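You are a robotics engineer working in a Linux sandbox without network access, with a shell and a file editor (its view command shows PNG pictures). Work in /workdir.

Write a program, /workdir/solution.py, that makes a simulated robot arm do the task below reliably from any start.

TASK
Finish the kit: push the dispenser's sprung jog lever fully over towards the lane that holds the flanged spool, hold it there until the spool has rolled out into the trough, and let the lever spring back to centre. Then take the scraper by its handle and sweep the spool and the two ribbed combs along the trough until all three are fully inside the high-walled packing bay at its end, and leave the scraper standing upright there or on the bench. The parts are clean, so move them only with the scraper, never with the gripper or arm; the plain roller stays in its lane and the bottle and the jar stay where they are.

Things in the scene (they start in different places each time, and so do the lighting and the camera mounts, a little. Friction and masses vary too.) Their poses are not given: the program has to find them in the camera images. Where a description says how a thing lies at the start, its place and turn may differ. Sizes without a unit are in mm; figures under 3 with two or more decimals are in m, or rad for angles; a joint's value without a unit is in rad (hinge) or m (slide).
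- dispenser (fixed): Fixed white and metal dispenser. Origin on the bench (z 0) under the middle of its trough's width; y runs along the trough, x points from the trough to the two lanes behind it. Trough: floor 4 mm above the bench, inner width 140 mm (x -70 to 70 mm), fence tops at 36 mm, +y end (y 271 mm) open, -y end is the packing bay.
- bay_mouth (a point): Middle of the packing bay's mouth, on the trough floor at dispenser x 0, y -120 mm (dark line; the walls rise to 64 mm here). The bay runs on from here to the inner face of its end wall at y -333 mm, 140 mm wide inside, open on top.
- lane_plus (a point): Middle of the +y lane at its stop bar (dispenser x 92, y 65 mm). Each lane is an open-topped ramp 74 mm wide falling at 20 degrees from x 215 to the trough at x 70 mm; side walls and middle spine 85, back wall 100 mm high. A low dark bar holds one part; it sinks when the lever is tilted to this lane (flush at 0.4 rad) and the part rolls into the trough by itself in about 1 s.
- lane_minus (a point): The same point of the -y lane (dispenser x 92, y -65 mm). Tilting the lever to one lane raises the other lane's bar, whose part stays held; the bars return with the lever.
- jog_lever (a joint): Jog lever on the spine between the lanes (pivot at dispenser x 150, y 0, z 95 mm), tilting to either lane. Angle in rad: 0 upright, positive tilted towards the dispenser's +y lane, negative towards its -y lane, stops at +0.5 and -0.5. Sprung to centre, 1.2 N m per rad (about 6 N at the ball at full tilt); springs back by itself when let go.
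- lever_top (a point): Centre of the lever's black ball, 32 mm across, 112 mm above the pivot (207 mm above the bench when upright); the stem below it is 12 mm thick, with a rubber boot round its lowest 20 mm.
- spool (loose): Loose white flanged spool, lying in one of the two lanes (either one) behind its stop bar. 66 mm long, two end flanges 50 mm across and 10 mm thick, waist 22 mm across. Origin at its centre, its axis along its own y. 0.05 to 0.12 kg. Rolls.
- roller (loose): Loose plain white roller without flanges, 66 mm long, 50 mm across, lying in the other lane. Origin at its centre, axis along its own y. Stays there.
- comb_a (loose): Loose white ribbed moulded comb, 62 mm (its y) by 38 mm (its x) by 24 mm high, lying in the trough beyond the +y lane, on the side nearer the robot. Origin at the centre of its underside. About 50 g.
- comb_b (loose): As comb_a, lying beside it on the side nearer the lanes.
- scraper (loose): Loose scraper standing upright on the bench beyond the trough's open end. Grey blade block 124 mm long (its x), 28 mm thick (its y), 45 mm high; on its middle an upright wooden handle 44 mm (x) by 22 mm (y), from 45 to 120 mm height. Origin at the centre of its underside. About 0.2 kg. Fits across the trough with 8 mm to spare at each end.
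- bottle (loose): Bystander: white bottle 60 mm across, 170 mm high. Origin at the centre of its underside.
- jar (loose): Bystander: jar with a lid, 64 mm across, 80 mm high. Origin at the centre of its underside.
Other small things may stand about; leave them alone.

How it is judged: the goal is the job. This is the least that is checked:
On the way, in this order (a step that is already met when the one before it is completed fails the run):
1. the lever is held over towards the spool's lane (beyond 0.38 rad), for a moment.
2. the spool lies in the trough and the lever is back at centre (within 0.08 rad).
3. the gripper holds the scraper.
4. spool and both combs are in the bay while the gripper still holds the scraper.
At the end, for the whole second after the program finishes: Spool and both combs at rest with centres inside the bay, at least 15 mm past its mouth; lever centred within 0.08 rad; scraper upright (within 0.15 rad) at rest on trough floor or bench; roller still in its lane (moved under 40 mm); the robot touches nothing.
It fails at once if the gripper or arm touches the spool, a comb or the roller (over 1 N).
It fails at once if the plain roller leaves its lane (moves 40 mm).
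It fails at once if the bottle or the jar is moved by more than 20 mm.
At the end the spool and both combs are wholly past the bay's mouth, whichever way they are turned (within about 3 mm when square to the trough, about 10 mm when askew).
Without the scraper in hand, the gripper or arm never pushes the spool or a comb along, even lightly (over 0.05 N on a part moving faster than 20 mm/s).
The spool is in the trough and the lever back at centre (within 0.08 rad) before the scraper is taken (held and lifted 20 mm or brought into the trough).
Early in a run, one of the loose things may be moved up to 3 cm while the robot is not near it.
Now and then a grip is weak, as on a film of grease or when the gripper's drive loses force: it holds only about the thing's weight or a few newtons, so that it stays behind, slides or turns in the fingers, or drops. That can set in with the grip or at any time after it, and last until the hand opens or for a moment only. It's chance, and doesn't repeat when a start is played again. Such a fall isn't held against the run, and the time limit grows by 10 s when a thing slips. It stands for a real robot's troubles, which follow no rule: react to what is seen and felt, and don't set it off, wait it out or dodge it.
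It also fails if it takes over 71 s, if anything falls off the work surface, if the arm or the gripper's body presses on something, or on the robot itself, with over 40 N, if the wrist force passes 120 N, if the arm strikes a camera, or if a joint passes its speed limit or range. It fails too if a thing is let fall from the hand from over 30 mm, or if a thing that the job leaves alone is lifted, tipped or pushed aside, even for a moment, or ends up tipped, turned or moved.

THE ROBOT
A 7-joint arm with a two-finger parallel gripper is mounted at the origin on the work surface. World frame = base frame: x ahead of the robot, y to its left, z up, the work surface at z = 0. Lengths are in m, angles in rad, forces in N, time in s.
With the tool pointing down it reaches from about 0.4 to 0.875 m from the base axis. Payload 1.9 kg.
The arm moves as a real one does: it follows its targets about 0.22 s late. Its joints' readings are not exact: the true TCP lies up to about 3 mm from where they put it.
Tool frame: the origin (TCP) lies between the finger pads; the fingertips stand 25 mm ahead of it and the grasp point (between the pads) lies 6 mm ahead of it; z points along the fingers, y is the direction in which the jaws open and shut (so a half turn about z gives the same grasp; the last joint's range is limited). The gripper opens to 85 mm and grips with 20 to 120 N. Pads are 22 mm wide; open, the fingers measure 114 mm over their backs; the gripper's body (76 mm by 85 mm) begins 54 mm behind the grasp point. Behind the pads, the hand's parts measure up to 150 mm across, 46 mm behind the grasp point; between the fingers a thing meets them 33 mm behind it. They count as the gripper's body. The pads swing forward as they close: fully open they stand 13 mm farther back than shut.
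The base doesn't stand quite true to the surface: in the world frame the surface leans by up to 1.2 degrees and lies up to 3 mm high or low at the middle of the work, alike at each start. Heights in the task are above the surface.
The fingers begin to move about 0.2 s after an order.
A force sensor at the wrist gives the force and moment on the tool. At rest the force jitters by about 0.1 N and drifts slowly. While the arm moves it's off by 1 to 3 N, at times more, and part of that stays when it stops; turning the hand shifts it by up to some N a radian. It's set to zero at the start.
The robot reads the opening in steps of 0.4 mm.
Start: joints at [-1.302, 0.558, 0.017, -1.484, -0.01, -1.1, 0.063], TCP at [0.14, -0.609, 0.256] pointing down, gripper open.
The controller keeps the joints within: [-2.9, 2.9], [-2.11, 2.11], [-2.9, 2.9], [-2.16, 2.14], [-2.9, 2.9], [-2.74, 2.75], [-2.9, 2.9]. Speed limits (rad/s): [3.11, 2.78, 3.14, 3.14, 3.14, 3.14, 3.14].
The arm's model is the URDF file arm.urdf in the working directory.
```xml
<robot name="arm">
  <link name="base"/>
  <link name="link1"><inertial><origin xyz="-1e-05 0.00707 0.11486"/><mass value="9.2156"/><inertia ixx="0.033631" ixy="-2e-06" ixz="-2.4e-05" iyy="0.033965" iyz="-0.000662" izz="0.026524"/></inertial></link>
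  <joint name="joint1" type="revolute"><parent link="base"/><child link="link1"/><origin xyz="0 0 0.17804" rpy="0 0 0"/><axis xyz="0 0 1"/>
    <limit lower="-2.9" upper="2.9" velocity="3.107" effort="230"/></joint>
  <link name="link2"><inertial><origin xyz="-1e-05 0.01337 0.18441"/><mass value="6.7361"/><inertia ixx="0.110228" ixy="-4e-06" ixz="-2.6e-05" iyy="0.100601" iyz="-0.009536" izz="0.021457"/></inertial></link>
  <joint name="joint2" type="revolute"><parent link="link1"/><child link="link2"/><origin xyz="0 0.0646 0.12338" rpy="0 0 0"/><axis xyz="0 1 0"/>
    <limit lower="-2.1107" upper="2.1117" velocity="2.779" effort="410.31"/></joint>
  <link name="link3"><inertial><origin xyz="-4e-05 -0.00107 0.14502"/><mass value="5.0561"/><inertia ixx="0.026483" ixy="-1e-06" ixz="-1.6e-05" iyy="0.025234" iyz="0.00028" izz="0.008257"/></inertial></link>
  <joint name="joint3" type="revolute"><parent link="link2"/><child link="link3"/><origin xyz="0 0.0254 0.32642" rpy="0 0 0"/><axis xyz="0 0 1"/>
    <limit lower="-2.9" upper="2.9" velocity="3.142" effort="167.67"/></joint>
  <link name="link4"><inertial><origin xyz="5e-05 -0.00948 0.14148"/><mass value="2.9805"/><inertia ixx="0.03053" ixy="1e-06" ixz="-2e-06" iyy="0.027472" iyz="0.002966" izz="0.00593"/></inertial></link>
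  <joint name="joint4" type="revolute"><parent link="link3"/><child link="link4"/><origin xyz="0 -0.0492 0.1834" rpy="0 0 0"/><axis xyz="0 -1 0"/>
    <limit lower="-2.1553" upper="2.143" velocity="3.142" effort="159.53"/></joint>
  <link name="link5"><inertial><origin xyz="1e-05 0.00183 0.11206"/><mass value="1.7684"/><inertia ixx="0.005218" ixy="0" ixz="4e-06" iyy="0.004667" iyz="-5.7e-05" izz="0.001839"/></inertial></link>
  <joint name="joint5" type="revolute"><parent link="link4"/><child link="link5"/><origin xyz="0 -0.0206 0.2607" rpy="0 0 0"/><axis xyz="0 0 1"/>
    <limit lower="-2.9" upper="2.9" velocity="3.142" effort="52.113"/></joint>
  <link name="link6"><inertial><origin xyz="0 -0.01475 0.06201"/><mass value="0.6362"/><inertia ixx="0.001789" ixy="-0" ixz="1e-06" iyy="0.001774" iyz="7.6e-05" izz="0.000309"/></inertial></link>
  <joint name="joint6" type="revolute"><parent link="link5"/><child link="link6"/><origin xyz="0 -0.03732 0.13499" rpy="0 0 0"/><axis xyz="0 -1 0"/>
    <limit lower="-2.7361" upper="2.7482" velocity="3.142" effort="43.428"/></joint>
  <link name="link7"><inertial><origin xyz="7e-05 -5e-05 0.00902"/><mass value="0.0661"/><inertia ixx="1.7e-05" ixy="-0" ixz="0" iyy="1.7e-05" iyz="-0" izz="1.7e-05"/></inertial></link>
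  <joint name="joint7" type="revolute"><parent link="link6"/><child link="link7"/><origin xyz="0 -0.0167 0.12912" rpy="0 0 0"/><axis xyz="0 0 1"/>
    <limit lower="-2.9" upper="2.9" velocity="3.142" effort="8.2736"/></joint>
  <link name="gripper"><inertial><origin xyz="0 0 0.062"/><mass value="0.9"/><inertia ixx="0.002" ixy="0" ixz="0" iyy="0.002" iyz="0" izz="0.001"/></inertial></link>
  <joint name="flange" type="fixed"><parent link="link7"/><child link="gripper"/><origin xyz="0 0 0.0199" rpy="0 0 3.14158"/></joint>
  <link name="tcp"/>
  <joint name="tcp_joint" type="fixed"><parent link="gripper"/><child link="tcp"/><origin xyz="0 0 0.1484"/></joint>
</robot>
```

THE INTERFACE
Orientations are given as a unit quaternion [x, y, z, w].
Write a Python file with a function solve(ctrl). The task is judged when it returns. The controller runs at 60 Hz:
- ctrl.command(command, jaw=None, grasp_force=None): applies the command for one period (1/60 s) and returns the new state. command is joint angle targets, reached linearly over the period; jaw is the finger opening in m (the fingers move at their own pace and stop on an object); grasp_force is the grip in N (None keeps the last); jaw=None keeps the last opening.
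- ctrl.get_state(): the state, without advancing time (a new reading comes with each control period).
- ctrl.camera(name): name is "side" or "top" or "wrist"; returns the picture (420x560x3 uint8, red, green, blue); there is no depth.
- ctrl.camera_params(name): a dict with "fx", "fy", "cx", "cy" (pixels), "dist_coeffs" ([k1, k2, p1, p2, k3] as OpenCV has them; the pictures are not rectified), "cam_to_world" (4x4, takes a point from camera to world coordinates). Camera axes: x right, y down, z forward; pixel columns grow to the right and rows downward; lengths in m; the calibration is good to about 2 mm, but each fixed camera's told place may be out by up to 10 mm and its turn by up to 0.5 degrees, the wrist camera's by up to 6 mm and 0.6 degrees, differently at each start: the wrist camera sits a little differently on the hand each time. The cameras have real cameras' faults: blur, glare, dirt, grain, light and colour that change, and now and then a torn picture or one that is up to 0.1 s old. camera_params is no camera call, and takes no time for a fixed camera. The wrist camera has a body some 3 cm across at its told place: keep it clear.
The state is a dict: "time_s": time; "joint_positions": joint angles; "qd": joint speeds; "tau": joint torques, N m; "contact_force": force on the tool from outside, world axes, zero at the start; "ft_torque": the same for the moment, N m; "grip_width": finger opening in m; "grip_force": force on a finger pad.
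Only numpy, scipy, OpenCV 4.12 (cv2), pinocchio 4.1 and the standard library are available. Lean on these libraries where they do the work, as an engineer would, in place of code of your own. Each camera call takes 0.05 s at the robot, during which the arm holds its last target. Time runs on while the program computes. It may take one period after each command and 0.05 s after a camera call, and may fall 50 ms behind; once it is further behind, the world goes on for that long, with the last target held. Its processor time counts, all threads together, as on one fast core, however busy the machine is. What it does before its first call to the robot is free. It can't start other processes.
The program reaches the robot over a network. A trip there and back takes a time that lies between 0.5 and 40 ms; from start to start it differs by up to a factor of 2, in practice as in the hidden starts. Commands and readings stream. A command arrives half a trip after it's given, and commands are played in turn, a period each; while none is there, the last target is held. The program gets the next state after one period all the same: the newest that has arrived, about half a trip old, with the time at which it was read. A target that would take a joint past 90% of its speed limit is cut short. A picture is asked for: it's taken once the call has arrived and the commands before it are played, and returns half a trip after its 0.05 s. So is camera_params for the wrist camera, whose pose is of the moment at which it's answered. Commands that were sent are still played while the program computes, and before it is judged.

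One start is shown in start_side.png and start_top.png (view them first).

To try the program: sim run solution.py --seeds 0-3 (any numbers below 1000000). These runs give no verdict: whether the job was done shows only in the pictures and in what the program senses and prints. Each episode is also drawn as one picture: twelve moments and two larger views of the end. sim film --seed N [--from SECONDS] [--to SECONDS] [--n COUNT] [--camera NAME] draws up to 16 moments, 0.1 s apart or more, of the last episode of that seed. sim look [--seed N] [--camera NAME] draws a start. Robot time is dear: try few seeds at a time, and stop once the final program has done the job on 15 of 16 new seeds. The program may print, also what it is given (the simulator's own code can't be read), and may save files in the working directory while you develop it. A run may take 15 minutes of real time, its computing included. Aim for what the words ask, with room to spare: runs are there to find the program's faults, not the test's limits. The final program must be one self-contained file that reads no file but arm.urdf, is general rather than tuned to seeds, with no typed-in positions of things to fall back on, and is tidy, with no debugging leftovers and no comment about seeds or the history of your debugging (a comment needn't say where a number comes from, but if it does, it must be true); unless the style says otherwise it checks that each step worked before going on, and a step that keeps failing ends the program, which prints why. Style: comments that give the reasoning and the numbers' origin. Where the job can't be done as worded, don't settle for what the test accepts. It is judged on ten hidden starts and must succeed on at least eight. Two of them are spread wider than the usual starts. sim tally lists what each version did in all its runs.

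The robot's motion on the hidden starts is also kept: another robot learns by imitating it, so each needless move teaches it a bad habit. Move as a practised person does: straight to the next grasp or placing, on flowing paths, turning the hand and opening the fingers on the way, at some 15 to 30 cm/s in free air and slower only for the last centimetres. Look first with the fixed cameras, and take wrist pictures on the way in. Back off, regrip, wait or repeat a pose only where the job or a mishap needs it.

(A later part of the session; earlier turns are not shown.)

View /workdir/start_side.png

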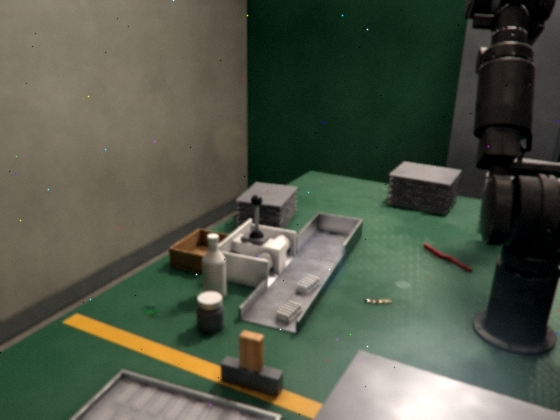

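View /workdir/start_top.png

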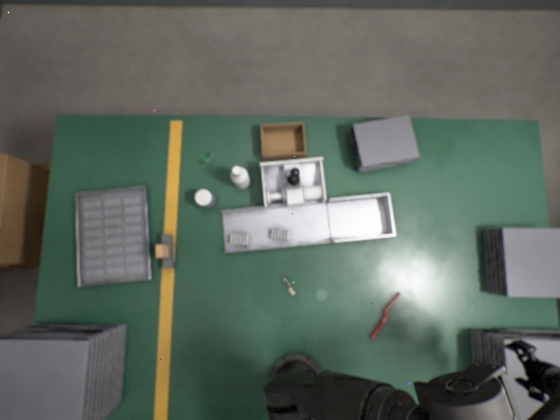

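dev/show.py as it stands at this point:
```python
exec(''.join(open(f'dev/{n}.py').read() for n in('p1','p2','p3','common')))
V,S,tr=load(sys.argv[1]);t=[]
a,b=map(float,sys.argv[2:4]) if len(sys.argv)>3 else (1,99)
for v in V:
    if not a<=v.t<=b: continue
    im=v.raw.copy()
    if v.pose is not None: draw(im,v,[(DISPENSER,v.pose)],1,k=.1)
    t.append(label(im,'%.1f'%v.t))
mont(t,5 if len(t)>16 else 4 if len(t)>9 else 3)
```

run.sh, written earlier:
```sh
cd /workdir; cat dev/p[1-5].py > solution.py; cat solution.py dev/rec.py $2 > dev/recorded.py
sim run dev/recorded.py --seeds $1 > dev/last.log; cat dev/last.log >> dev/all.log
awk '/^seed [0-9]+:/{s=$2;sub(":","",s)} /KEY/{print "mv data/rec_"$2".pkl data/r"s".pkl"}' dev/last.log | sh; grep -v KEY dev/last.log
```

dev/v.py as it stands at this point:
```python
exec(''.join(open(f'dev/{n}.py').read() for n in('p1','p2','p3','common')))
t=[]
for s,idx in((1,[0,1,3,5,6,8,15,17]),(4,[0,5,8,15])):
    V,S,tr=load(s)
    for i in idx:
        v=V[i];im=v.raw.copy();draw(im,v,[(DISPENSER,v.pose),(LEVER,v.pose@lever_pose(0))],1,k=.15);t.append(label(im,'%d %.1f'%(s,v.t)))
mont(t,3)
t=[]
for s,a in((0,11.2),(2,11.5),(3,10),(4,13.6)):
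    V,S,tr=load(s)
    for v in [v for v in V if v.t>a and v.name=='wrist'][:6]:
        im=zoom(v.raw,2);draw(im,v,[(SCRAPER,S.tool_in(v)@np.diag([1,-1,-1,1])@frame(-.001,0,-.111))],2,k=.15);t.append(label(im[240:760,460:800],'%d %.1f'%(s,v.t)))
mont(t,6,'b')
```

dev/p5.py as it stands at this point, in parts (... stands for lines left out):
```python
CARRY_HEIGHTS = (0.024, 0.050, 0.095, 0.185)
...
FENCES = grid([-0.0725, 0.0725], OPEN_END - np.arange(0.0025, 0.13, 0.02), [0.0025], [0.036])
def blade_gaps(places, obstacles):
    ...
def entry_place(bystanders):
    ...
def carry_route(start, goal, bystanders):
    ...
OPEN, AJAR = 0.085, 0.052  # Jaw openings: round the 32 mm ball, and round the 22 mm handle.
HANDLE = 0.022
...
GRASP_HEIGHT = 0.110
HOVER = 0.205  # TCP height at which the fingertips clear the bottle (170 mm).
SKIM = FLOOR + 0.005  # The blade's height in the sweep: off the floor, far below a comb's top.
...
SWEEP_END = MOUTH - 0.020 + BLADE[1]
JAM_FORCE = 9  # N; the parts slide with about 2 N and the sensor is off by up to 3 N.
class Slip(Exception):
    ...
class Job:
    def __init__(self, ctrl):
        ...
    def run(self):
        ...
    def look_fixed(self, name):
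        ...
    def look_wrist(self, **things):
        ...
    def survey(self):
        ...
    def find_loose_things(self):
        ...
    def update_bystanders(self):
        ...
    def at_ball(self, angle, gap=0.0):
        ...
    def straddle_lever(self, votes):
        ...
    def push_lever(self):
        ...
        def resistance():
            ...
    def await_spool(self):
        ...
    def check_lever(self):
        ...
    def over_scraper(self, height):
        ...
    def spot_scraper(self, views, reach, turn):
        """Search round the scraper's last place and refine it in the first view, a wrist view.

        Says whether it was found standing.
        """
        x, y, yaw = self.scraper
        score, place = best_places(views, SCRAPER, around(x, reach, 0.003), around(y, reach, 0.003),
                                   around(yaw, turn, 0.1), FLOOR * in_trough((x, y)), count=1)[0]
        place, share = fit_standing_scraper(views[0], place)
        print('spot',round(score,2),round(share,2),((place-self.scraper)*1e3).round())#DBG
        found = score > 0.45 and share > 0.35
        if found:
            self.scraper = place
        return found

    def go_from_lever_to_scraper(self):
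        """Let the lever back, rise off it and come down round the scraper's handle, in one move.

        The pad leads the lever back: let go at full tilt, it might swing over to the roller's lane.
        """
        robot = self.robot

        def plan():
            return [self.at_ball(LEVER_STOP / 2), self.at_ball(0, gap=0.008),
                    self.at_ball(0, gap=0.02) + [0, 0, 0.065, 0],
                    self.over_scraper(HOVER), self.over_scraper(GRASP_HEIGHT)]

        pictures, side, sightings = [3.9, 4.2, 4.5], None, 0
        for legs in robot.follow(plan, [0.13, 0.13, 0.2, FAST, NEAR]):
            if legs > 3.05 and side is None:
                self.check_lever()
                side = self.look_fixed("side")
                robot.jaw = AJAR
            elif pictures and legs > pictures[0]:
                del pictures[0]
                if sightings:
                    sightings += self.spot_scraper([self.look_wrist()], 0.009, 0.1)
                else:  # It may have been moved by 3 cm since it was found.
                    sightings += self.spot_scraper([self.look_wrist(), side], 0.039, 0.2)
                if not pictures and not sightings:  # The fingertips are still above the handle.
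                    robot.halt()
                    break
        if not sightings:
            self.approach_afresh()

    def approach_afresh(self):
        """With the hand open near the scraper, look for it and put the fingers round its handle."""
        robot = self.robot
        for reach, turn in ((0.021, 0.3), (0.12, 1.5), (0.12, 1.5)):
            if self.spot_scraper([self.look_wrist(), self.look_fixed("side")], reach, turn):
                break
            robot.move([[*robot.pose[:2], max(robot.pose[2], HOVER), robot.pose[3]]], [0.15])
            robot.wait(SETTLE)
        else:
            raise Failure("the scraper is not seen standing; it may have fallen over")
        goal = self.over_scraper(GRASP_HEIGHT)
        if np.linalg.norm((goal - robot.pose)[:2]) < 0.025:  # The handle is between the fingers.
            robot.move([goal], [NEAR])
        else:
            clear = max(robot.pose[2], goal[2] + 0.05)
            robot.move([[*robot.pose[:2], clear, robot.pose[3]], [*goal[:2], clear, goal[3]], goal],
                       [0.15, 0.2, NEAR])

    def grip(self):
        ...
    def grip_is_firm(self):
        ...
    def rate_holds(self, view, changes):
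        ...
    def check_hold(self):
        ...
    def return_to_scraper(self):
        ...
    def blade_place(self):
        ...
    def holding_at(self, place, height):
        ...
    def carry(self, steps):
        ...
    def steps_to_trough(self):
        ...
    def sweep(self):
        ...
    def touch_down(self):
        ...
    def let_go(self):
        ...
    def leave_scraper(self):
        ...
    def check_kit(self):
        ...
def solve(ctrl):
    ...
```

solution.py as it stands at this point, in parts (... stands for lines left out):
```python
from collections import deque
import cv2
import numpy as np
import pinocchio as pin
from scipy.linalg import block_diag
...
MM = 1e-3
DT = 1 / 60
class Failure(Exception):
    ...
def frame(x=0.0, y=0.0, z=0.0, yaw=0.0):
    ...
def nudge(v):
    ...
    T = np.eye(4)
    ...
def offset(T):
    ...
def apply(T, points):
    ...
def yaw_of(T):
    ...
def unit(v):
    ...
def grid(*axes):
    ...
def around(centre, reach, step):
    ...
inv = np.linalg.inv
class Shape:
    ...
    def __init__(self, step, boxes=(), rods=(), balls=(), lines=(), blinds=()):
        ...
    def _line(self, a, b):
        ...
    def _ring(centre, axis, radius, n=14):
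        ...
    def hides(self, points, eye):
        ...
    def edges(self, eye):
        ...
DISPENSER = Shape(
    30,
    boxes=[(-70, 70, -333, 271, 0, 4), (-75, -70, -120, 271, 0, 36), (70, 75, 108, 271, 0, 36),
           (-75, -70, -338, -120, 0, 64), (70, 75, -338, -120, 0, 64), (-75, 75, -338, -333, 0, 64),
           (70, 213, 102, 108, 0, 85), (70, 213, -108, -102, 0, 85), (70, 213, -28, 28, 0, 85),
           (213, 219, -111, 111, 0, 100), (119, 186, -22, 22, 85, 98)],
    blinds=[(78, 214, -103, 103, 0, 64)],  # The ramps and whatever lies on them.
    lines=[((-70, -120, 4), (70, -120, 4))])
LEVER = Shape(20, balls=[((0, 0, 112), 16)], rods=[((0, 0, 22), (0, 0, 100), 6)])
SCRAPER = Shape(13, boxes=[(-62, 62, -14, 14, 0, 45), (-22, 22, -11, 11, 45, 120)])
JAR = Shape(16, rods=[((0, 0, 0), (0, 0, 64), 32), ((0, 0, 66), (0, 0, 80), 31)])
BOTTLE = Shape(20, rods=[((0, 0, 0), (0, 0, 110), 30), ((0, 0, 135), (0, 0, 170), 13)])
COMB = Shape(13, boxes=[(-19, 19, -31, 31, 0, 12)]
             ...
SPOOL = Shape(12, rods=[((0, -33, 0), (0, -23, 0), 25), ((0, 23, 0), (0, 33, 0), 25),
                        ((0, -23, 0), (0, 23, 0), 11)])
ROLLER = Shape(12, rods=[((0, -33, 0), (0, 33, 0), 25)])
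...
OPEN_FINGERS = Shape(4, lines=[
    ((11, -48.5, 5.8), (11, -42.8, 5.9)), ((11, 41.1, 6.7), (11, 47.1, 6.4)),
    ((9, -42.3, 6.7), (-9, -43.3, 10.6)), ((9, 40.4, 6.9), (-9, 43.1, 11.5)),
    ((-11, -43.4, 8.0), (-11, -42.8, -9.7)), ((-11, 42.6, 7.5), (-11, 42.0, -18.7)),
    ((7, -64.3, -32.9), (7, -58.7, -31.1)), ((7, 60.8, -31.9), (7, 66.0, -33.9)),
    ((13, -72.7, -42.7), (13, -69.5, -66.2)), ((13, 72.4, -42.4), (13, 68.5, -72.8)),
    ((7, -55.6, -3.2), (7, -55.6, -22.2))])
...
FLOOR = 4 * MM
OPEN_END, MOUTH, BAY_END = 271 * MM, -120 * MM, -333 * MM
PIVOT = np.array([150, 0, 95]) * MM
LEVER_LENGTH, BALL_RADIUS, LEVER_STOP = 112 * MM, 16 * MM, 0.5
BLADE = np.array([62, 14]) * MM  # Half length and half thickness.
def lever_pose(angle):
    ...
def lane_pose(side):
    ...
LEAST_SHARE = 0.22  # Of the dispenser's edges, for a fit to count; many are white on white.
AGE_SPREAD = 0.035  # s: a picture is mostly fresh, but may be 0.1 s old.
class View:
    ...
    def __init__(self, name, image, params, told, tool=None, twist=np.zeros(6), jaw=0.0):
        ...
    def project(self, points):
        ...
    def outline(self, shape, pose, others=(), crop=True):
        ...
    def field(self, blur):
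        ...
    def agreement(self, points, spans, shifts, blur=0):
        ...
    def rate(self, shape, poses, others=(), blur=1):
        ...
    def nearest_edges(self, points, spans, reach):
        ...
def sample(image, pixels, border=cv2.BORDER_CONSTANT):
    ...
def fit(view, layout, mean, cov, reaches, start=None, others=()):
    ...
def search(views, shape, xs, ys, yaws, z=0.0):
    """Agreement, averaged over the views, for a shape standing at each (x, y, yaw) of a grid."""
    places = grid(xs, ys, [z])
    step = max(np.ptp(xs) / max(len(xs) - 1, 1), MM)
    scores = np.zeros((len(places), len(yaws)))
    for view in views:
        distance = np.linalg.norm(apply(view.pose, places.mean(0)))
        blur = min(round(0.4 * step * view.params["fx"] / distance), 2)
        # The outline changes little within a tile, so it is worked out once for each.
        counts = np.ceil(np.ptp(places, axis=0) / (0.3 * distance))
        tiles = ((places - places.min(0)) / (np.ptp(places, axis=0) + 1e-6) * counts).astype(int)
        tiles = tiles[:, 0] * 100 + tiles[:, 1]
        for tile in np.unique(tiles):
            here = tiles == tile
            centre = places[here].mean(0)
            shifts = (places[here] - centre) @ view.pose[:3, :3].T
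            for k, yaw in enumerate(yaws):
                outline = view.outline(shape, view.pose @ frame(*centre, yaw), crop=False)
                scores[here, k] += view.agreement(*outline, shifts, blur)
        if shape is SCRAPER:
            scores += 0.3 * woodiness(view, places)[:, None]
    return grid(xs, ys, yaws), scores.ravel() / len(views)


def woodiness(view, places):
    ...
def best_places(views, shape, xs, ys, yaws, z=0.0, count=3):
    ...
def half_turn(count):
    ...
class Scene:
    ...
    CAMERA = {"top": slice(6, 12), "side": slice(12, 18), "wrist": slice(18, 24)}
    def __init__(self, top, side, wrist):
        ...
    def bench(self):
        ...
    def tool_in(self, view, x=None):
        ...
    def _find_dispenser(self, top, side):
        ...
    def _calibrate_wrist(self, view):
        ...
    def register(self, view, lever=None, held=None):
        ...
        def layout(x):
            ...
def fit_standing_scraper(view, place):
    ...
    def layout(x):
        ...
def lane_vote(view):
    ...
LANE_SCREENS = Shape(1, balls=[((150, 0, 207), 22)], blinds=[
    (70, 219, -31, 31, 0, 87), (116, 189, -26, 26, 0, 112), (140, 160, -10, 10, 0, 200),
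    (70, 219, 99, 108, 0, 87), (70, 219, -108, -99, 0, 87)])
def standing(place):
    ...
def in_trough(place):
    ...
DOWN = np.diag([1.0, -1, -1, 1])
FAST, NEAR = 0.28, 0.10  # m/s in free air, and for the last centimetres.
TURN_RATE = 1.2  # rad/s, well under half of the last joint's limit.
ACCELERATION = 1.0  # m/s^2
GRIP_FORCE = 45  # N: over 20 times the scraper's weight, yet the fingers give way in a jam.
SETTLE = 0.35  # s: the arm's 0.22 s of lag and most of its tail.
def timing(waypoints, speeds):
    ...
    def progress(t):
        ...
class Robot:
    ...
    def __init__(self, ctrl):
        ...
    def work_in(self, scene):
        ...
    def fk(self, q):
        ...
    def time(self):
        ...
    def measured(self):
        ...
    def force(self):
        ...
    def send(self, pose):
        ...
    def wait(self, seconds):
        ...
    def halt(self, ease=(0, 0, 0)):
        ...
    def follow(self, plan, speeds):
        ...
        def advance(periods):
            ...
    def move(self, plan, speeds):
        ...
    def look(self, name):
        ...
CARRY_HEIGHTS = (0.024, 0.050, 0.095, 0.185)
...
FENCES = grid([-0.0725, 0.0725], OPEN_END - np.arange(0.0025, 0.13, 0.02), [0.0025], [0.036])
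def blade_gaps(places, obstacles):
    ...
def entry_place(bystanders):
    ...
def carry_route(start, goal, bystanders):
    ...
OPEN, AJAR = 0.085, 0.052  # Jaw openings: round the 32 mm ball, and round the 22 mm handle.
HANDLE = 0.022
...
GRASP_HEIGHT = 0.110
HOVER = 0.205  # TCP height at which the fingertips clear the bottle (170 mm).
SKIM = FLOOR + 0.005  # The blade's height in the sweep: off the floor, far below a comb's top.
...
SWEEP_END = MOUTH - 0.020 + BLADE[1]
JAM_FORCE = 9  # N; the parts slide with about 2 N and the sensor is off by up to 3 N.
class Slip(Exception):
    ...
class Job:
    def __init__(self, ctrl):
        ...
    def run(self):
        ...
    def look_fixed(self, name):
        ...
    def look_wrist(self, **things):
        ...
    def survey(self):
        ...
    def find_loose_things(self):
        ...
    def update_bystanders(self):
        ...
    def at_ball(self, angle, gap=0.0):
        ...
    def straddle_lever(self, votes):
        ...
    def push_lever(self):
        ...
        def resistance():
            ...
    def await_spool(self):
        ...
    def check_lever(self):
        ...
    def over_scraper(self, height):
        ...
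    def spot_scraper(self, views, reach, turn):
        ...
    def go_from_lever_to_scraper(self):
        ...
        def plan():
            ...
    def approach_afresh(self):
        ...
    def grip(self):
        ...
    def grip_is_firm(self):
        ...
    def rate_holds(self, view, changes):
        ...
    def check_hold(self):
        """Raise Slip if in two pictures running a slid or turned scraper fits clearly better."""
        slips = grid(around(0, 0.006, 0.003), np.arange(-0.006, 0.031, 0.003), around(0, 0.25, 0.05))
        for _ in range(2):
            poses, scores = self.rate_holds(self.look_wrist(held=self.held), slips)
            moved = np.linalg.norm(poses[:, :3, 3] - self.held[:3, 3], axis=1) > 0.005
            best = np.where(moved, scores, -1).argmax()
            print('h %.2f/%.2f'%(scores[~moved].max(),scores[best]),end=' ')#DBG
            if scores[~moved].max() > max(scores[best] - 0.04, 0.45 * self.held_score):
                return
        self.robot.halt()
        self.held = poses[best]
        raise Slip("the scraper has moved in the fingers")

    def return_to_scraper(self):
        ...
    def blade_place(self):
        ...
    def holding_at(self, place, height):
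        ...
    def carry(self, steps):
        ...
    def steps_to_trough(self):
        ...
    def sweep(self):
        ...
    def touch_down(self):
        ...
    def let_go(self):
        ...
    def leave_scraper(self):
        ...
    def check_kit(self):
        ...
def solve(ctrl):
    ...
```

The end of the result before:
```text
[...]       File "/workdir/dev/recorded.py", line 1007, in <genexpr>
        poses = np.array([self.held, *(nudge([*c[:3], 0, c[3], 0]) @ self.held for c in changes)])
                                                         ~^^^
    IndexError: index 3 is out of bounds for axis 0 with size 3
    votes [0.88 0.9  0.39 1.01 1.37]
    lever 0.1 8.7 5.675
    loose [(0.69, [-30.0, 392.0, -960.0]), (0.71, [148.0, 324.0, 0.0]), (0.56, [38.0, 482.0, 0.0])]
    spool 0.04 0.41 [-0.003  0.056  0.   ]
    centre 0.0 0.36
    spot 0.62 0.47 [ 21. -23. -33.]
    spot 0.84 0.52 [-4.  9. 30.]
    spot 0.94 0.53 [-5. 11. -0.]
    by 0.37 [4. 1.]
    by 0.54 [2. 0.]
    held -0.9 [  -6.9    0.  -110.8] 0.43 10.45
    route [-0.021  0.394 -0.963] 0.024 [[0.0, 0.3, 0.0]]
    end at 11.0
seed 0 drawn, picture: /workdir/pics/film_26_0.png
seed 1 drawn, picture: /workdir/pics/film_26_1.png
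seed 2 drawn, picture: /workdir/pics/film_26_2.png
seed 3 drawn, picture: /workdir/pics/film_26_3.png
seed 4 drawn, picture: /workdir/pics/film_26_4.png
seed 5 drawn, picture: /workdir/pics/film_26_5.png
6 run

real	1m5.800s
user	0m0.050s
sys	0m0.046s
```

```bash
cd /workdir; python - <<'E'
exec(open('dev/ed.py').read())
sub('p5','grid(around(0, 0.006, 0.003), np.arange(-0.006, 0.031, 0.003), around(0, 0.25, 0.05))','''grid(around(0, 0.006, 0.003), [0], np.arange(-0.006, 0.031, 0.003),
                     around(0, 0.25, 0.05))''')
E
cat > dev/v.py <<'E'
exec(''.join(open(f'dev/{n}.py').read() for n in('p1','p2','p3','common')))
t=[]
for s,p in((5,[-.03,.392,-.96]),(1,[.058,.382,-.436]),(4,[-.086,.334,-.087])):
    V,S,tr=load(s)
    for v in [v for v in V if v.t>8 and v.name=='wrist' and v.pose is not None][:3]:
        v.screens=[(v.hand,S.tool_in(v))]
        r=best_places([v],SCRAPER,around(p[0],.04,.003),around(p[1],.04,.003),around(p[2],.2,.1),count=1)[0];f=fit_standing_scraper(v,r[1]);print(s,v.t,r[0],r[1]*1e3,f[0]*1e3,f[1],v.twist*1e3)
        im=zoom(v.raw,2);draw(im,v,[(DISPENSER,v.pose),(SCRAPER,v.pose@standing(f[0]))],2,k=.15);t.append(label(im[100:760,400:],'%d %.1f'%(s,v.t)))
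mont(t,3)
E
python dev/v.py
```

View /workdir/pics/a.png

```text
5 8.7167 0.6175515674654137 [  -3.7  362.  -960. ] [  -2.7  361.5 -978.4] 0.36925507 [ -52.4  222.1  111.8   -3.  -215.7  600.7]
5 9.0667 1.0661717368269865 [ -26.2  398.  -960. ] [ -26.8  398.6 -956.1] 0.70534235 [  1.  -19.   84.6  -1.  -91.5 330.4]
5 9.375 1.1216361043023895 [ -24.8  398.8 -960. ] [ -25.2  399.1 -963.8] 0.76981366 [ -6.5  -2.  122.8  -0.6  52.7 -45.1]
1 9.3083 0.607221724153835 [  63.2  379.  -436. ] [  61.5  379.  -415.3] 0.37003523 [-192.5  126.5  122.1  -56.3  -56.4  310. ]
1 9.725 0.7416853800177677 [  59.5  391.  -402.7] [  59.9  390.6 -422.5] 0.5753837 [-91.3  28.7 103.    5.4 -10.8   7.9]
1 10.0333 0.8045943394833611 [  55.8  393.3 -402.7] [  55.1  394.  -419.3] 0.68589586 [-20.5 -39.4  86.2   6.7 -24.1  48.5]
4 9.1833 0.6320196032879405 [ -85.2  337.8 -120.3] [ -85.5  337.7 -142.3] 0.4190829 [-212.1  153.8   83.6   13.1  -31.    57.2]
4 9.55 0.9344492264604997 [ -86.8  340.8 -120.3] [ -86.1  339.9 -132.9] 0.5640181 [-70.8  23.1 113.7 -16.    8.8  25.2]
4 9.8417 0.8898799184602499 [ -88.2  342.3 -120.3] [ -87.7  342.7 -141.7] 0.6725224 [-14.9 -27.7  92.3   1.4 -21.7  65.6]
```

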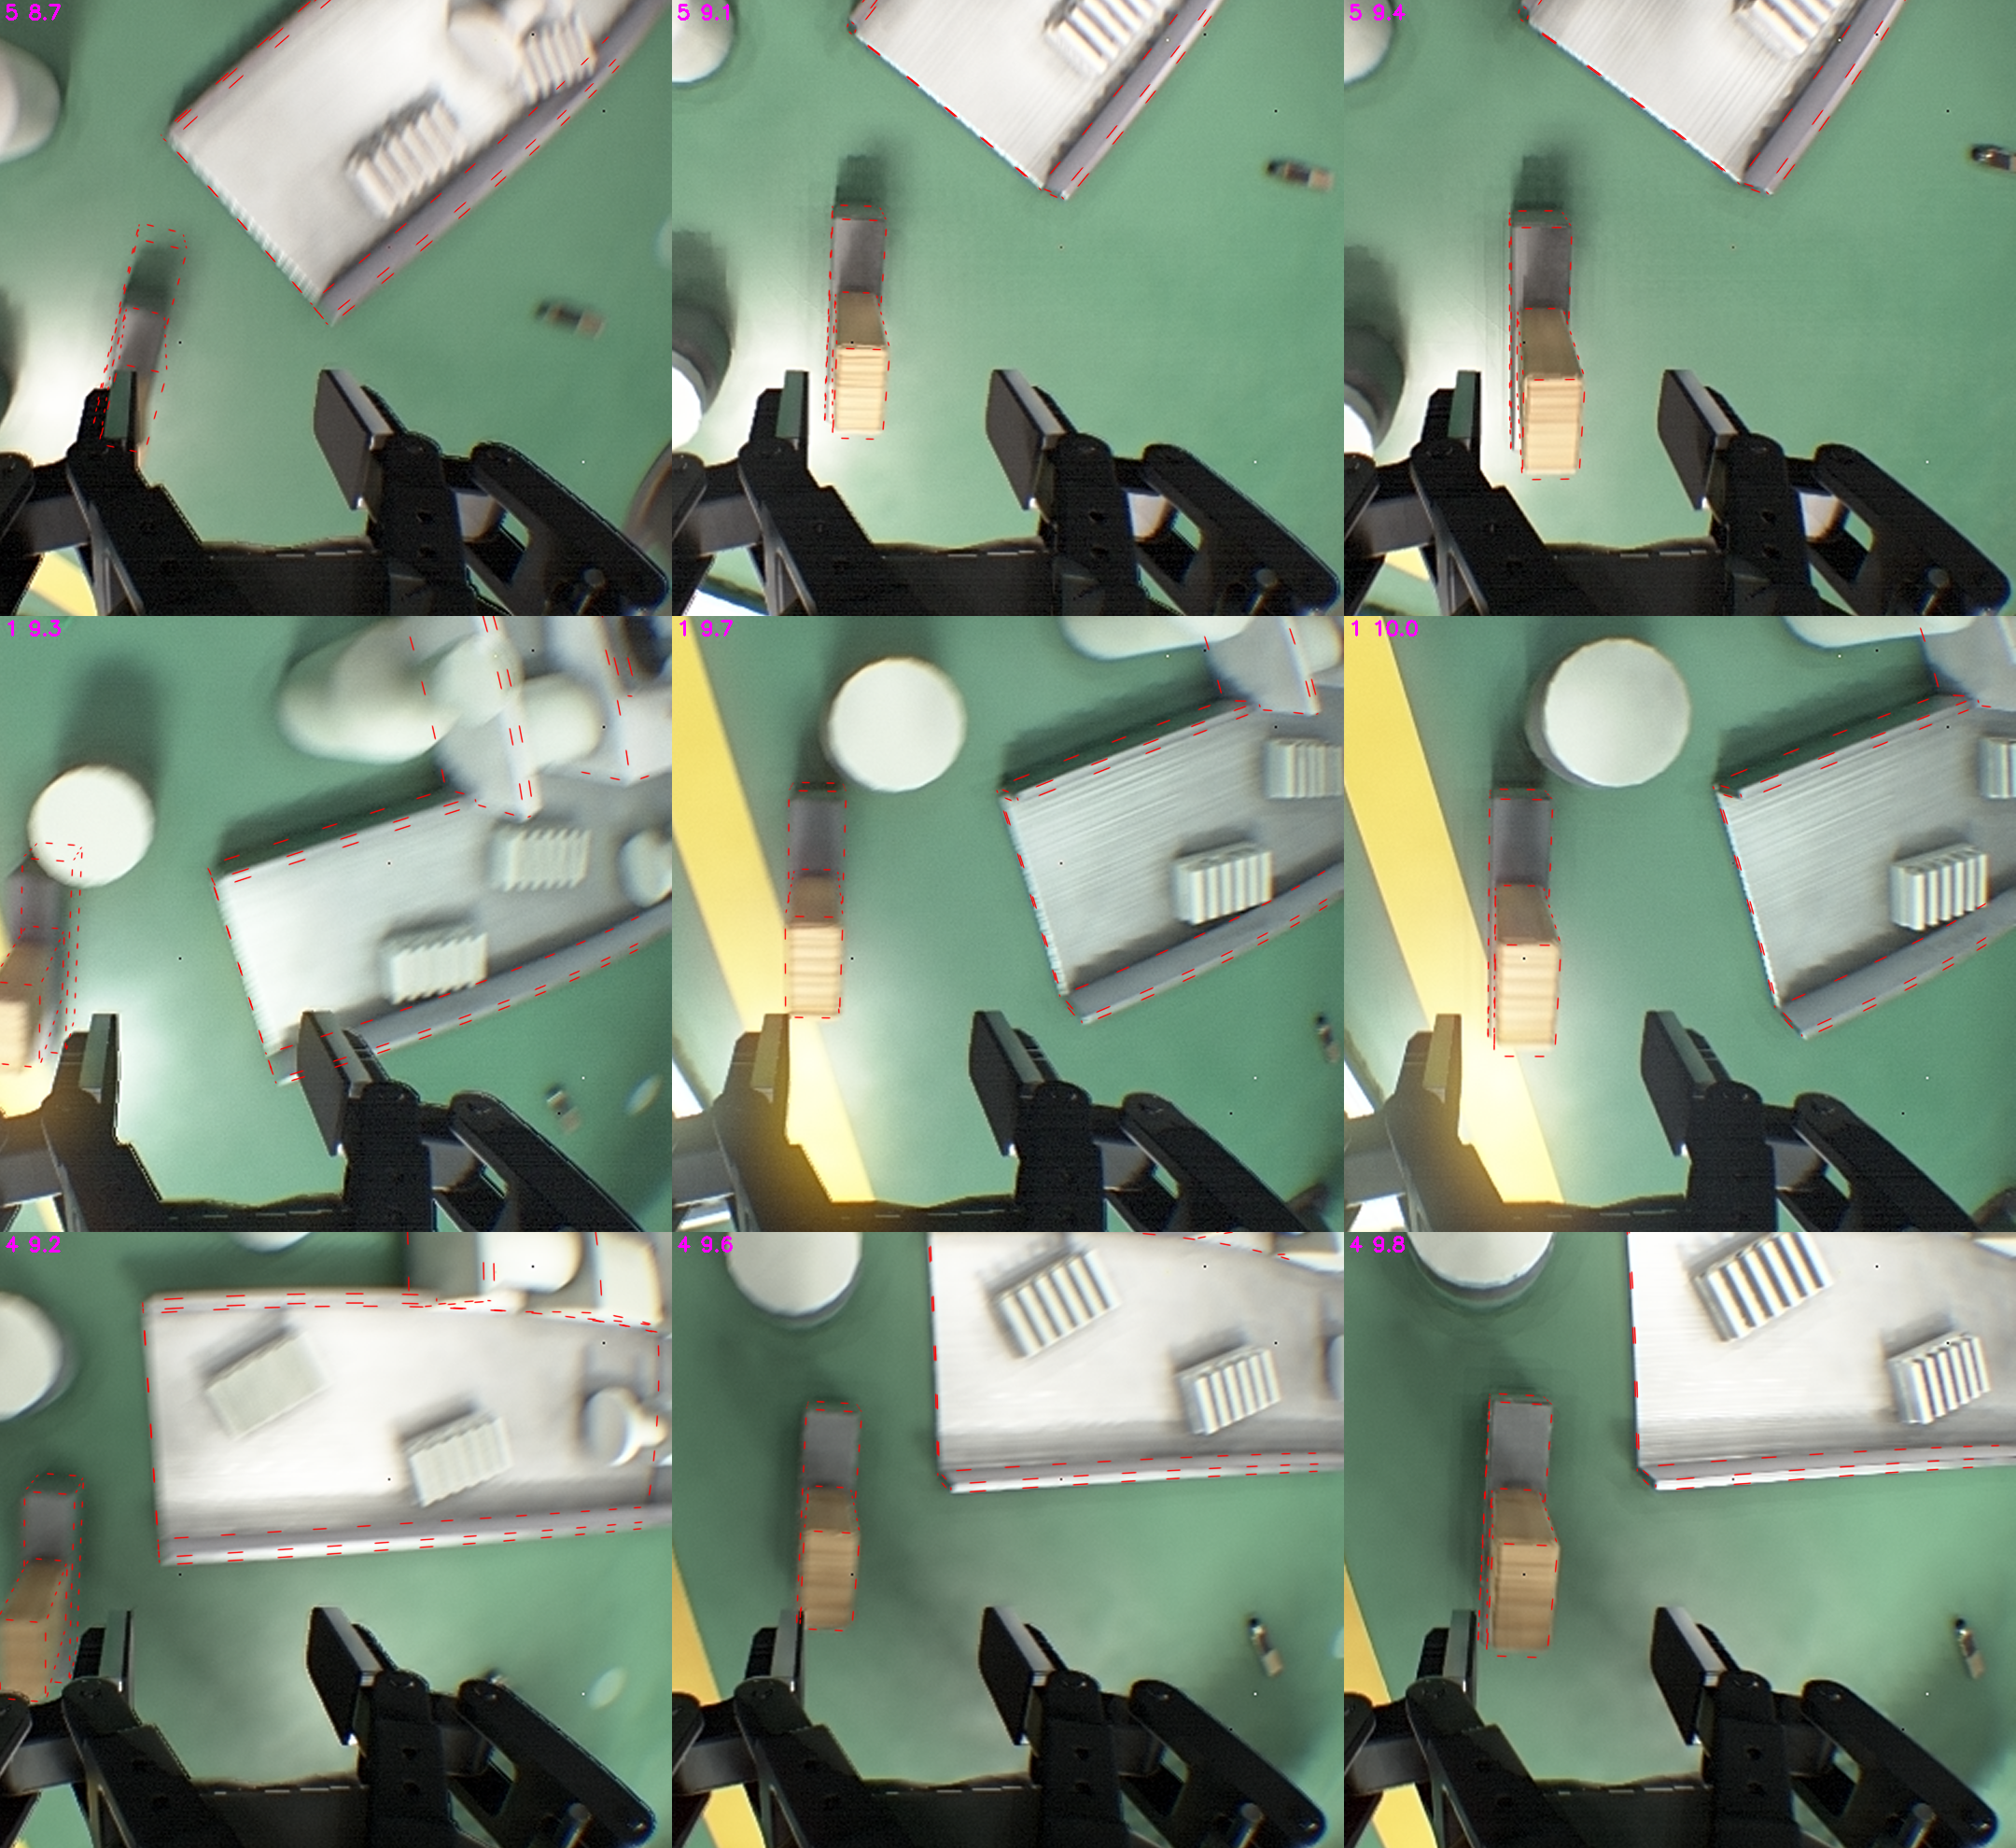

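```bash
cd /workdir; python - <<'E'
exec(open('dev/ed.py').read())
s=open('dev/p5.py').read()
a=s.index('        pictures, side, sightings');b=s.index('    def approach_afresh')
s=s[:a]+'''        # The scraper comes into clear view as the descent begins. It may have been moved by 3 cm.
        pictures, lever_checked, spotted = [4.12, 4.45], False, False
        for legs in robot.follow(plan, [0.13, 0.13, 0.2, FAST, NEAR]):
            if legs > 3.05 and not lever_checked:
                self.check_lever()
                lever_checked, robot.jaw = True, AJAR
            elif pictures and legs > pictures[0]:
                del pictures[0]
                before = self.scraper
                spotted |= self.spot_scraper([self.look_wrist()], 0.039, 0.2)
                # Last chance to stop with the fingertips still above the handle.
                if not pictures and (not spotted or np.hypot(*(self.scraper - before)[:2]) > 0.012):
                    robot.halt()
                    robot.wait(SETTLE)
                    break
        else:
            return
        self.approach_afresh()

'''+s[b:]
s=s.replace("score > 0.45 and share > 0.35","score > 0.55 and share > 0.4").replace("((0.021, 0.3), (0.12","((0.039, 0.3), (0.12")
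open('dev/p5.py','w').write(s)
sub('p3',"view.pose @ frame(*centre, yaw), crop=False)","view.pose @ frame(*centre, yaw), view.screens, False)")
E
sh dev/run.sh 5; python dev/show.py 5 10 99
```

View /workdir/pics/a.png

```text
seed 5: ran (20.98 s, 0.75 s of it while the program computed)
  peaks (forces smoothed over 0.04 s; joint_speed as a share of its limit): {'wrist_N': 15.69, 'joint_speed': 0.46}
  printed:
    votes [0.88 0.86 0.35 1.11 1.29]
    lever 0.1 8.8 5.8333
    loose [(0.68, [-30.0, 392.0, -960.0]), (0.71, [148.0, 324.0, 0.0]), (0.55, [38.0, 482.0, 0.0])]
    spool 0.04 0.4 [-0.003  0.056  0.   ]
    centre 0.0 0.37
    spot 1.06 0.66 [4. 4. 5.]
    spot 1.1 0.69 [  1.   3. -11.]
    by 0.31 [1. 8.]
    by 0.43 [2. 0.]
    held -0.4 [  -2.4    0.  -110.8] 0.69 10.5333
    route [-0.026  0.401 -0.966] 0.024 [[0.0, 0.3, 0.0]]
    h 0.71/0.65 h 0.48/0.45 h 0.60/0.56 h 0.45/0.43 h 0.49/0.46 h 0.49/0.46 h 0.41/0.38 h 0.41/0.38 h 0.41/0.37 down [-0.0004 -0.1256  0.0058] [-0.8  1.2  5.6]
    spot 0.64 0.56 [ 0.  1. -7.]
    Done: the spool and both combs are in the bay.
    end at 19.7
seed 5 drawn, picture: /workdir/pics/film_27_5.png
1 run
```

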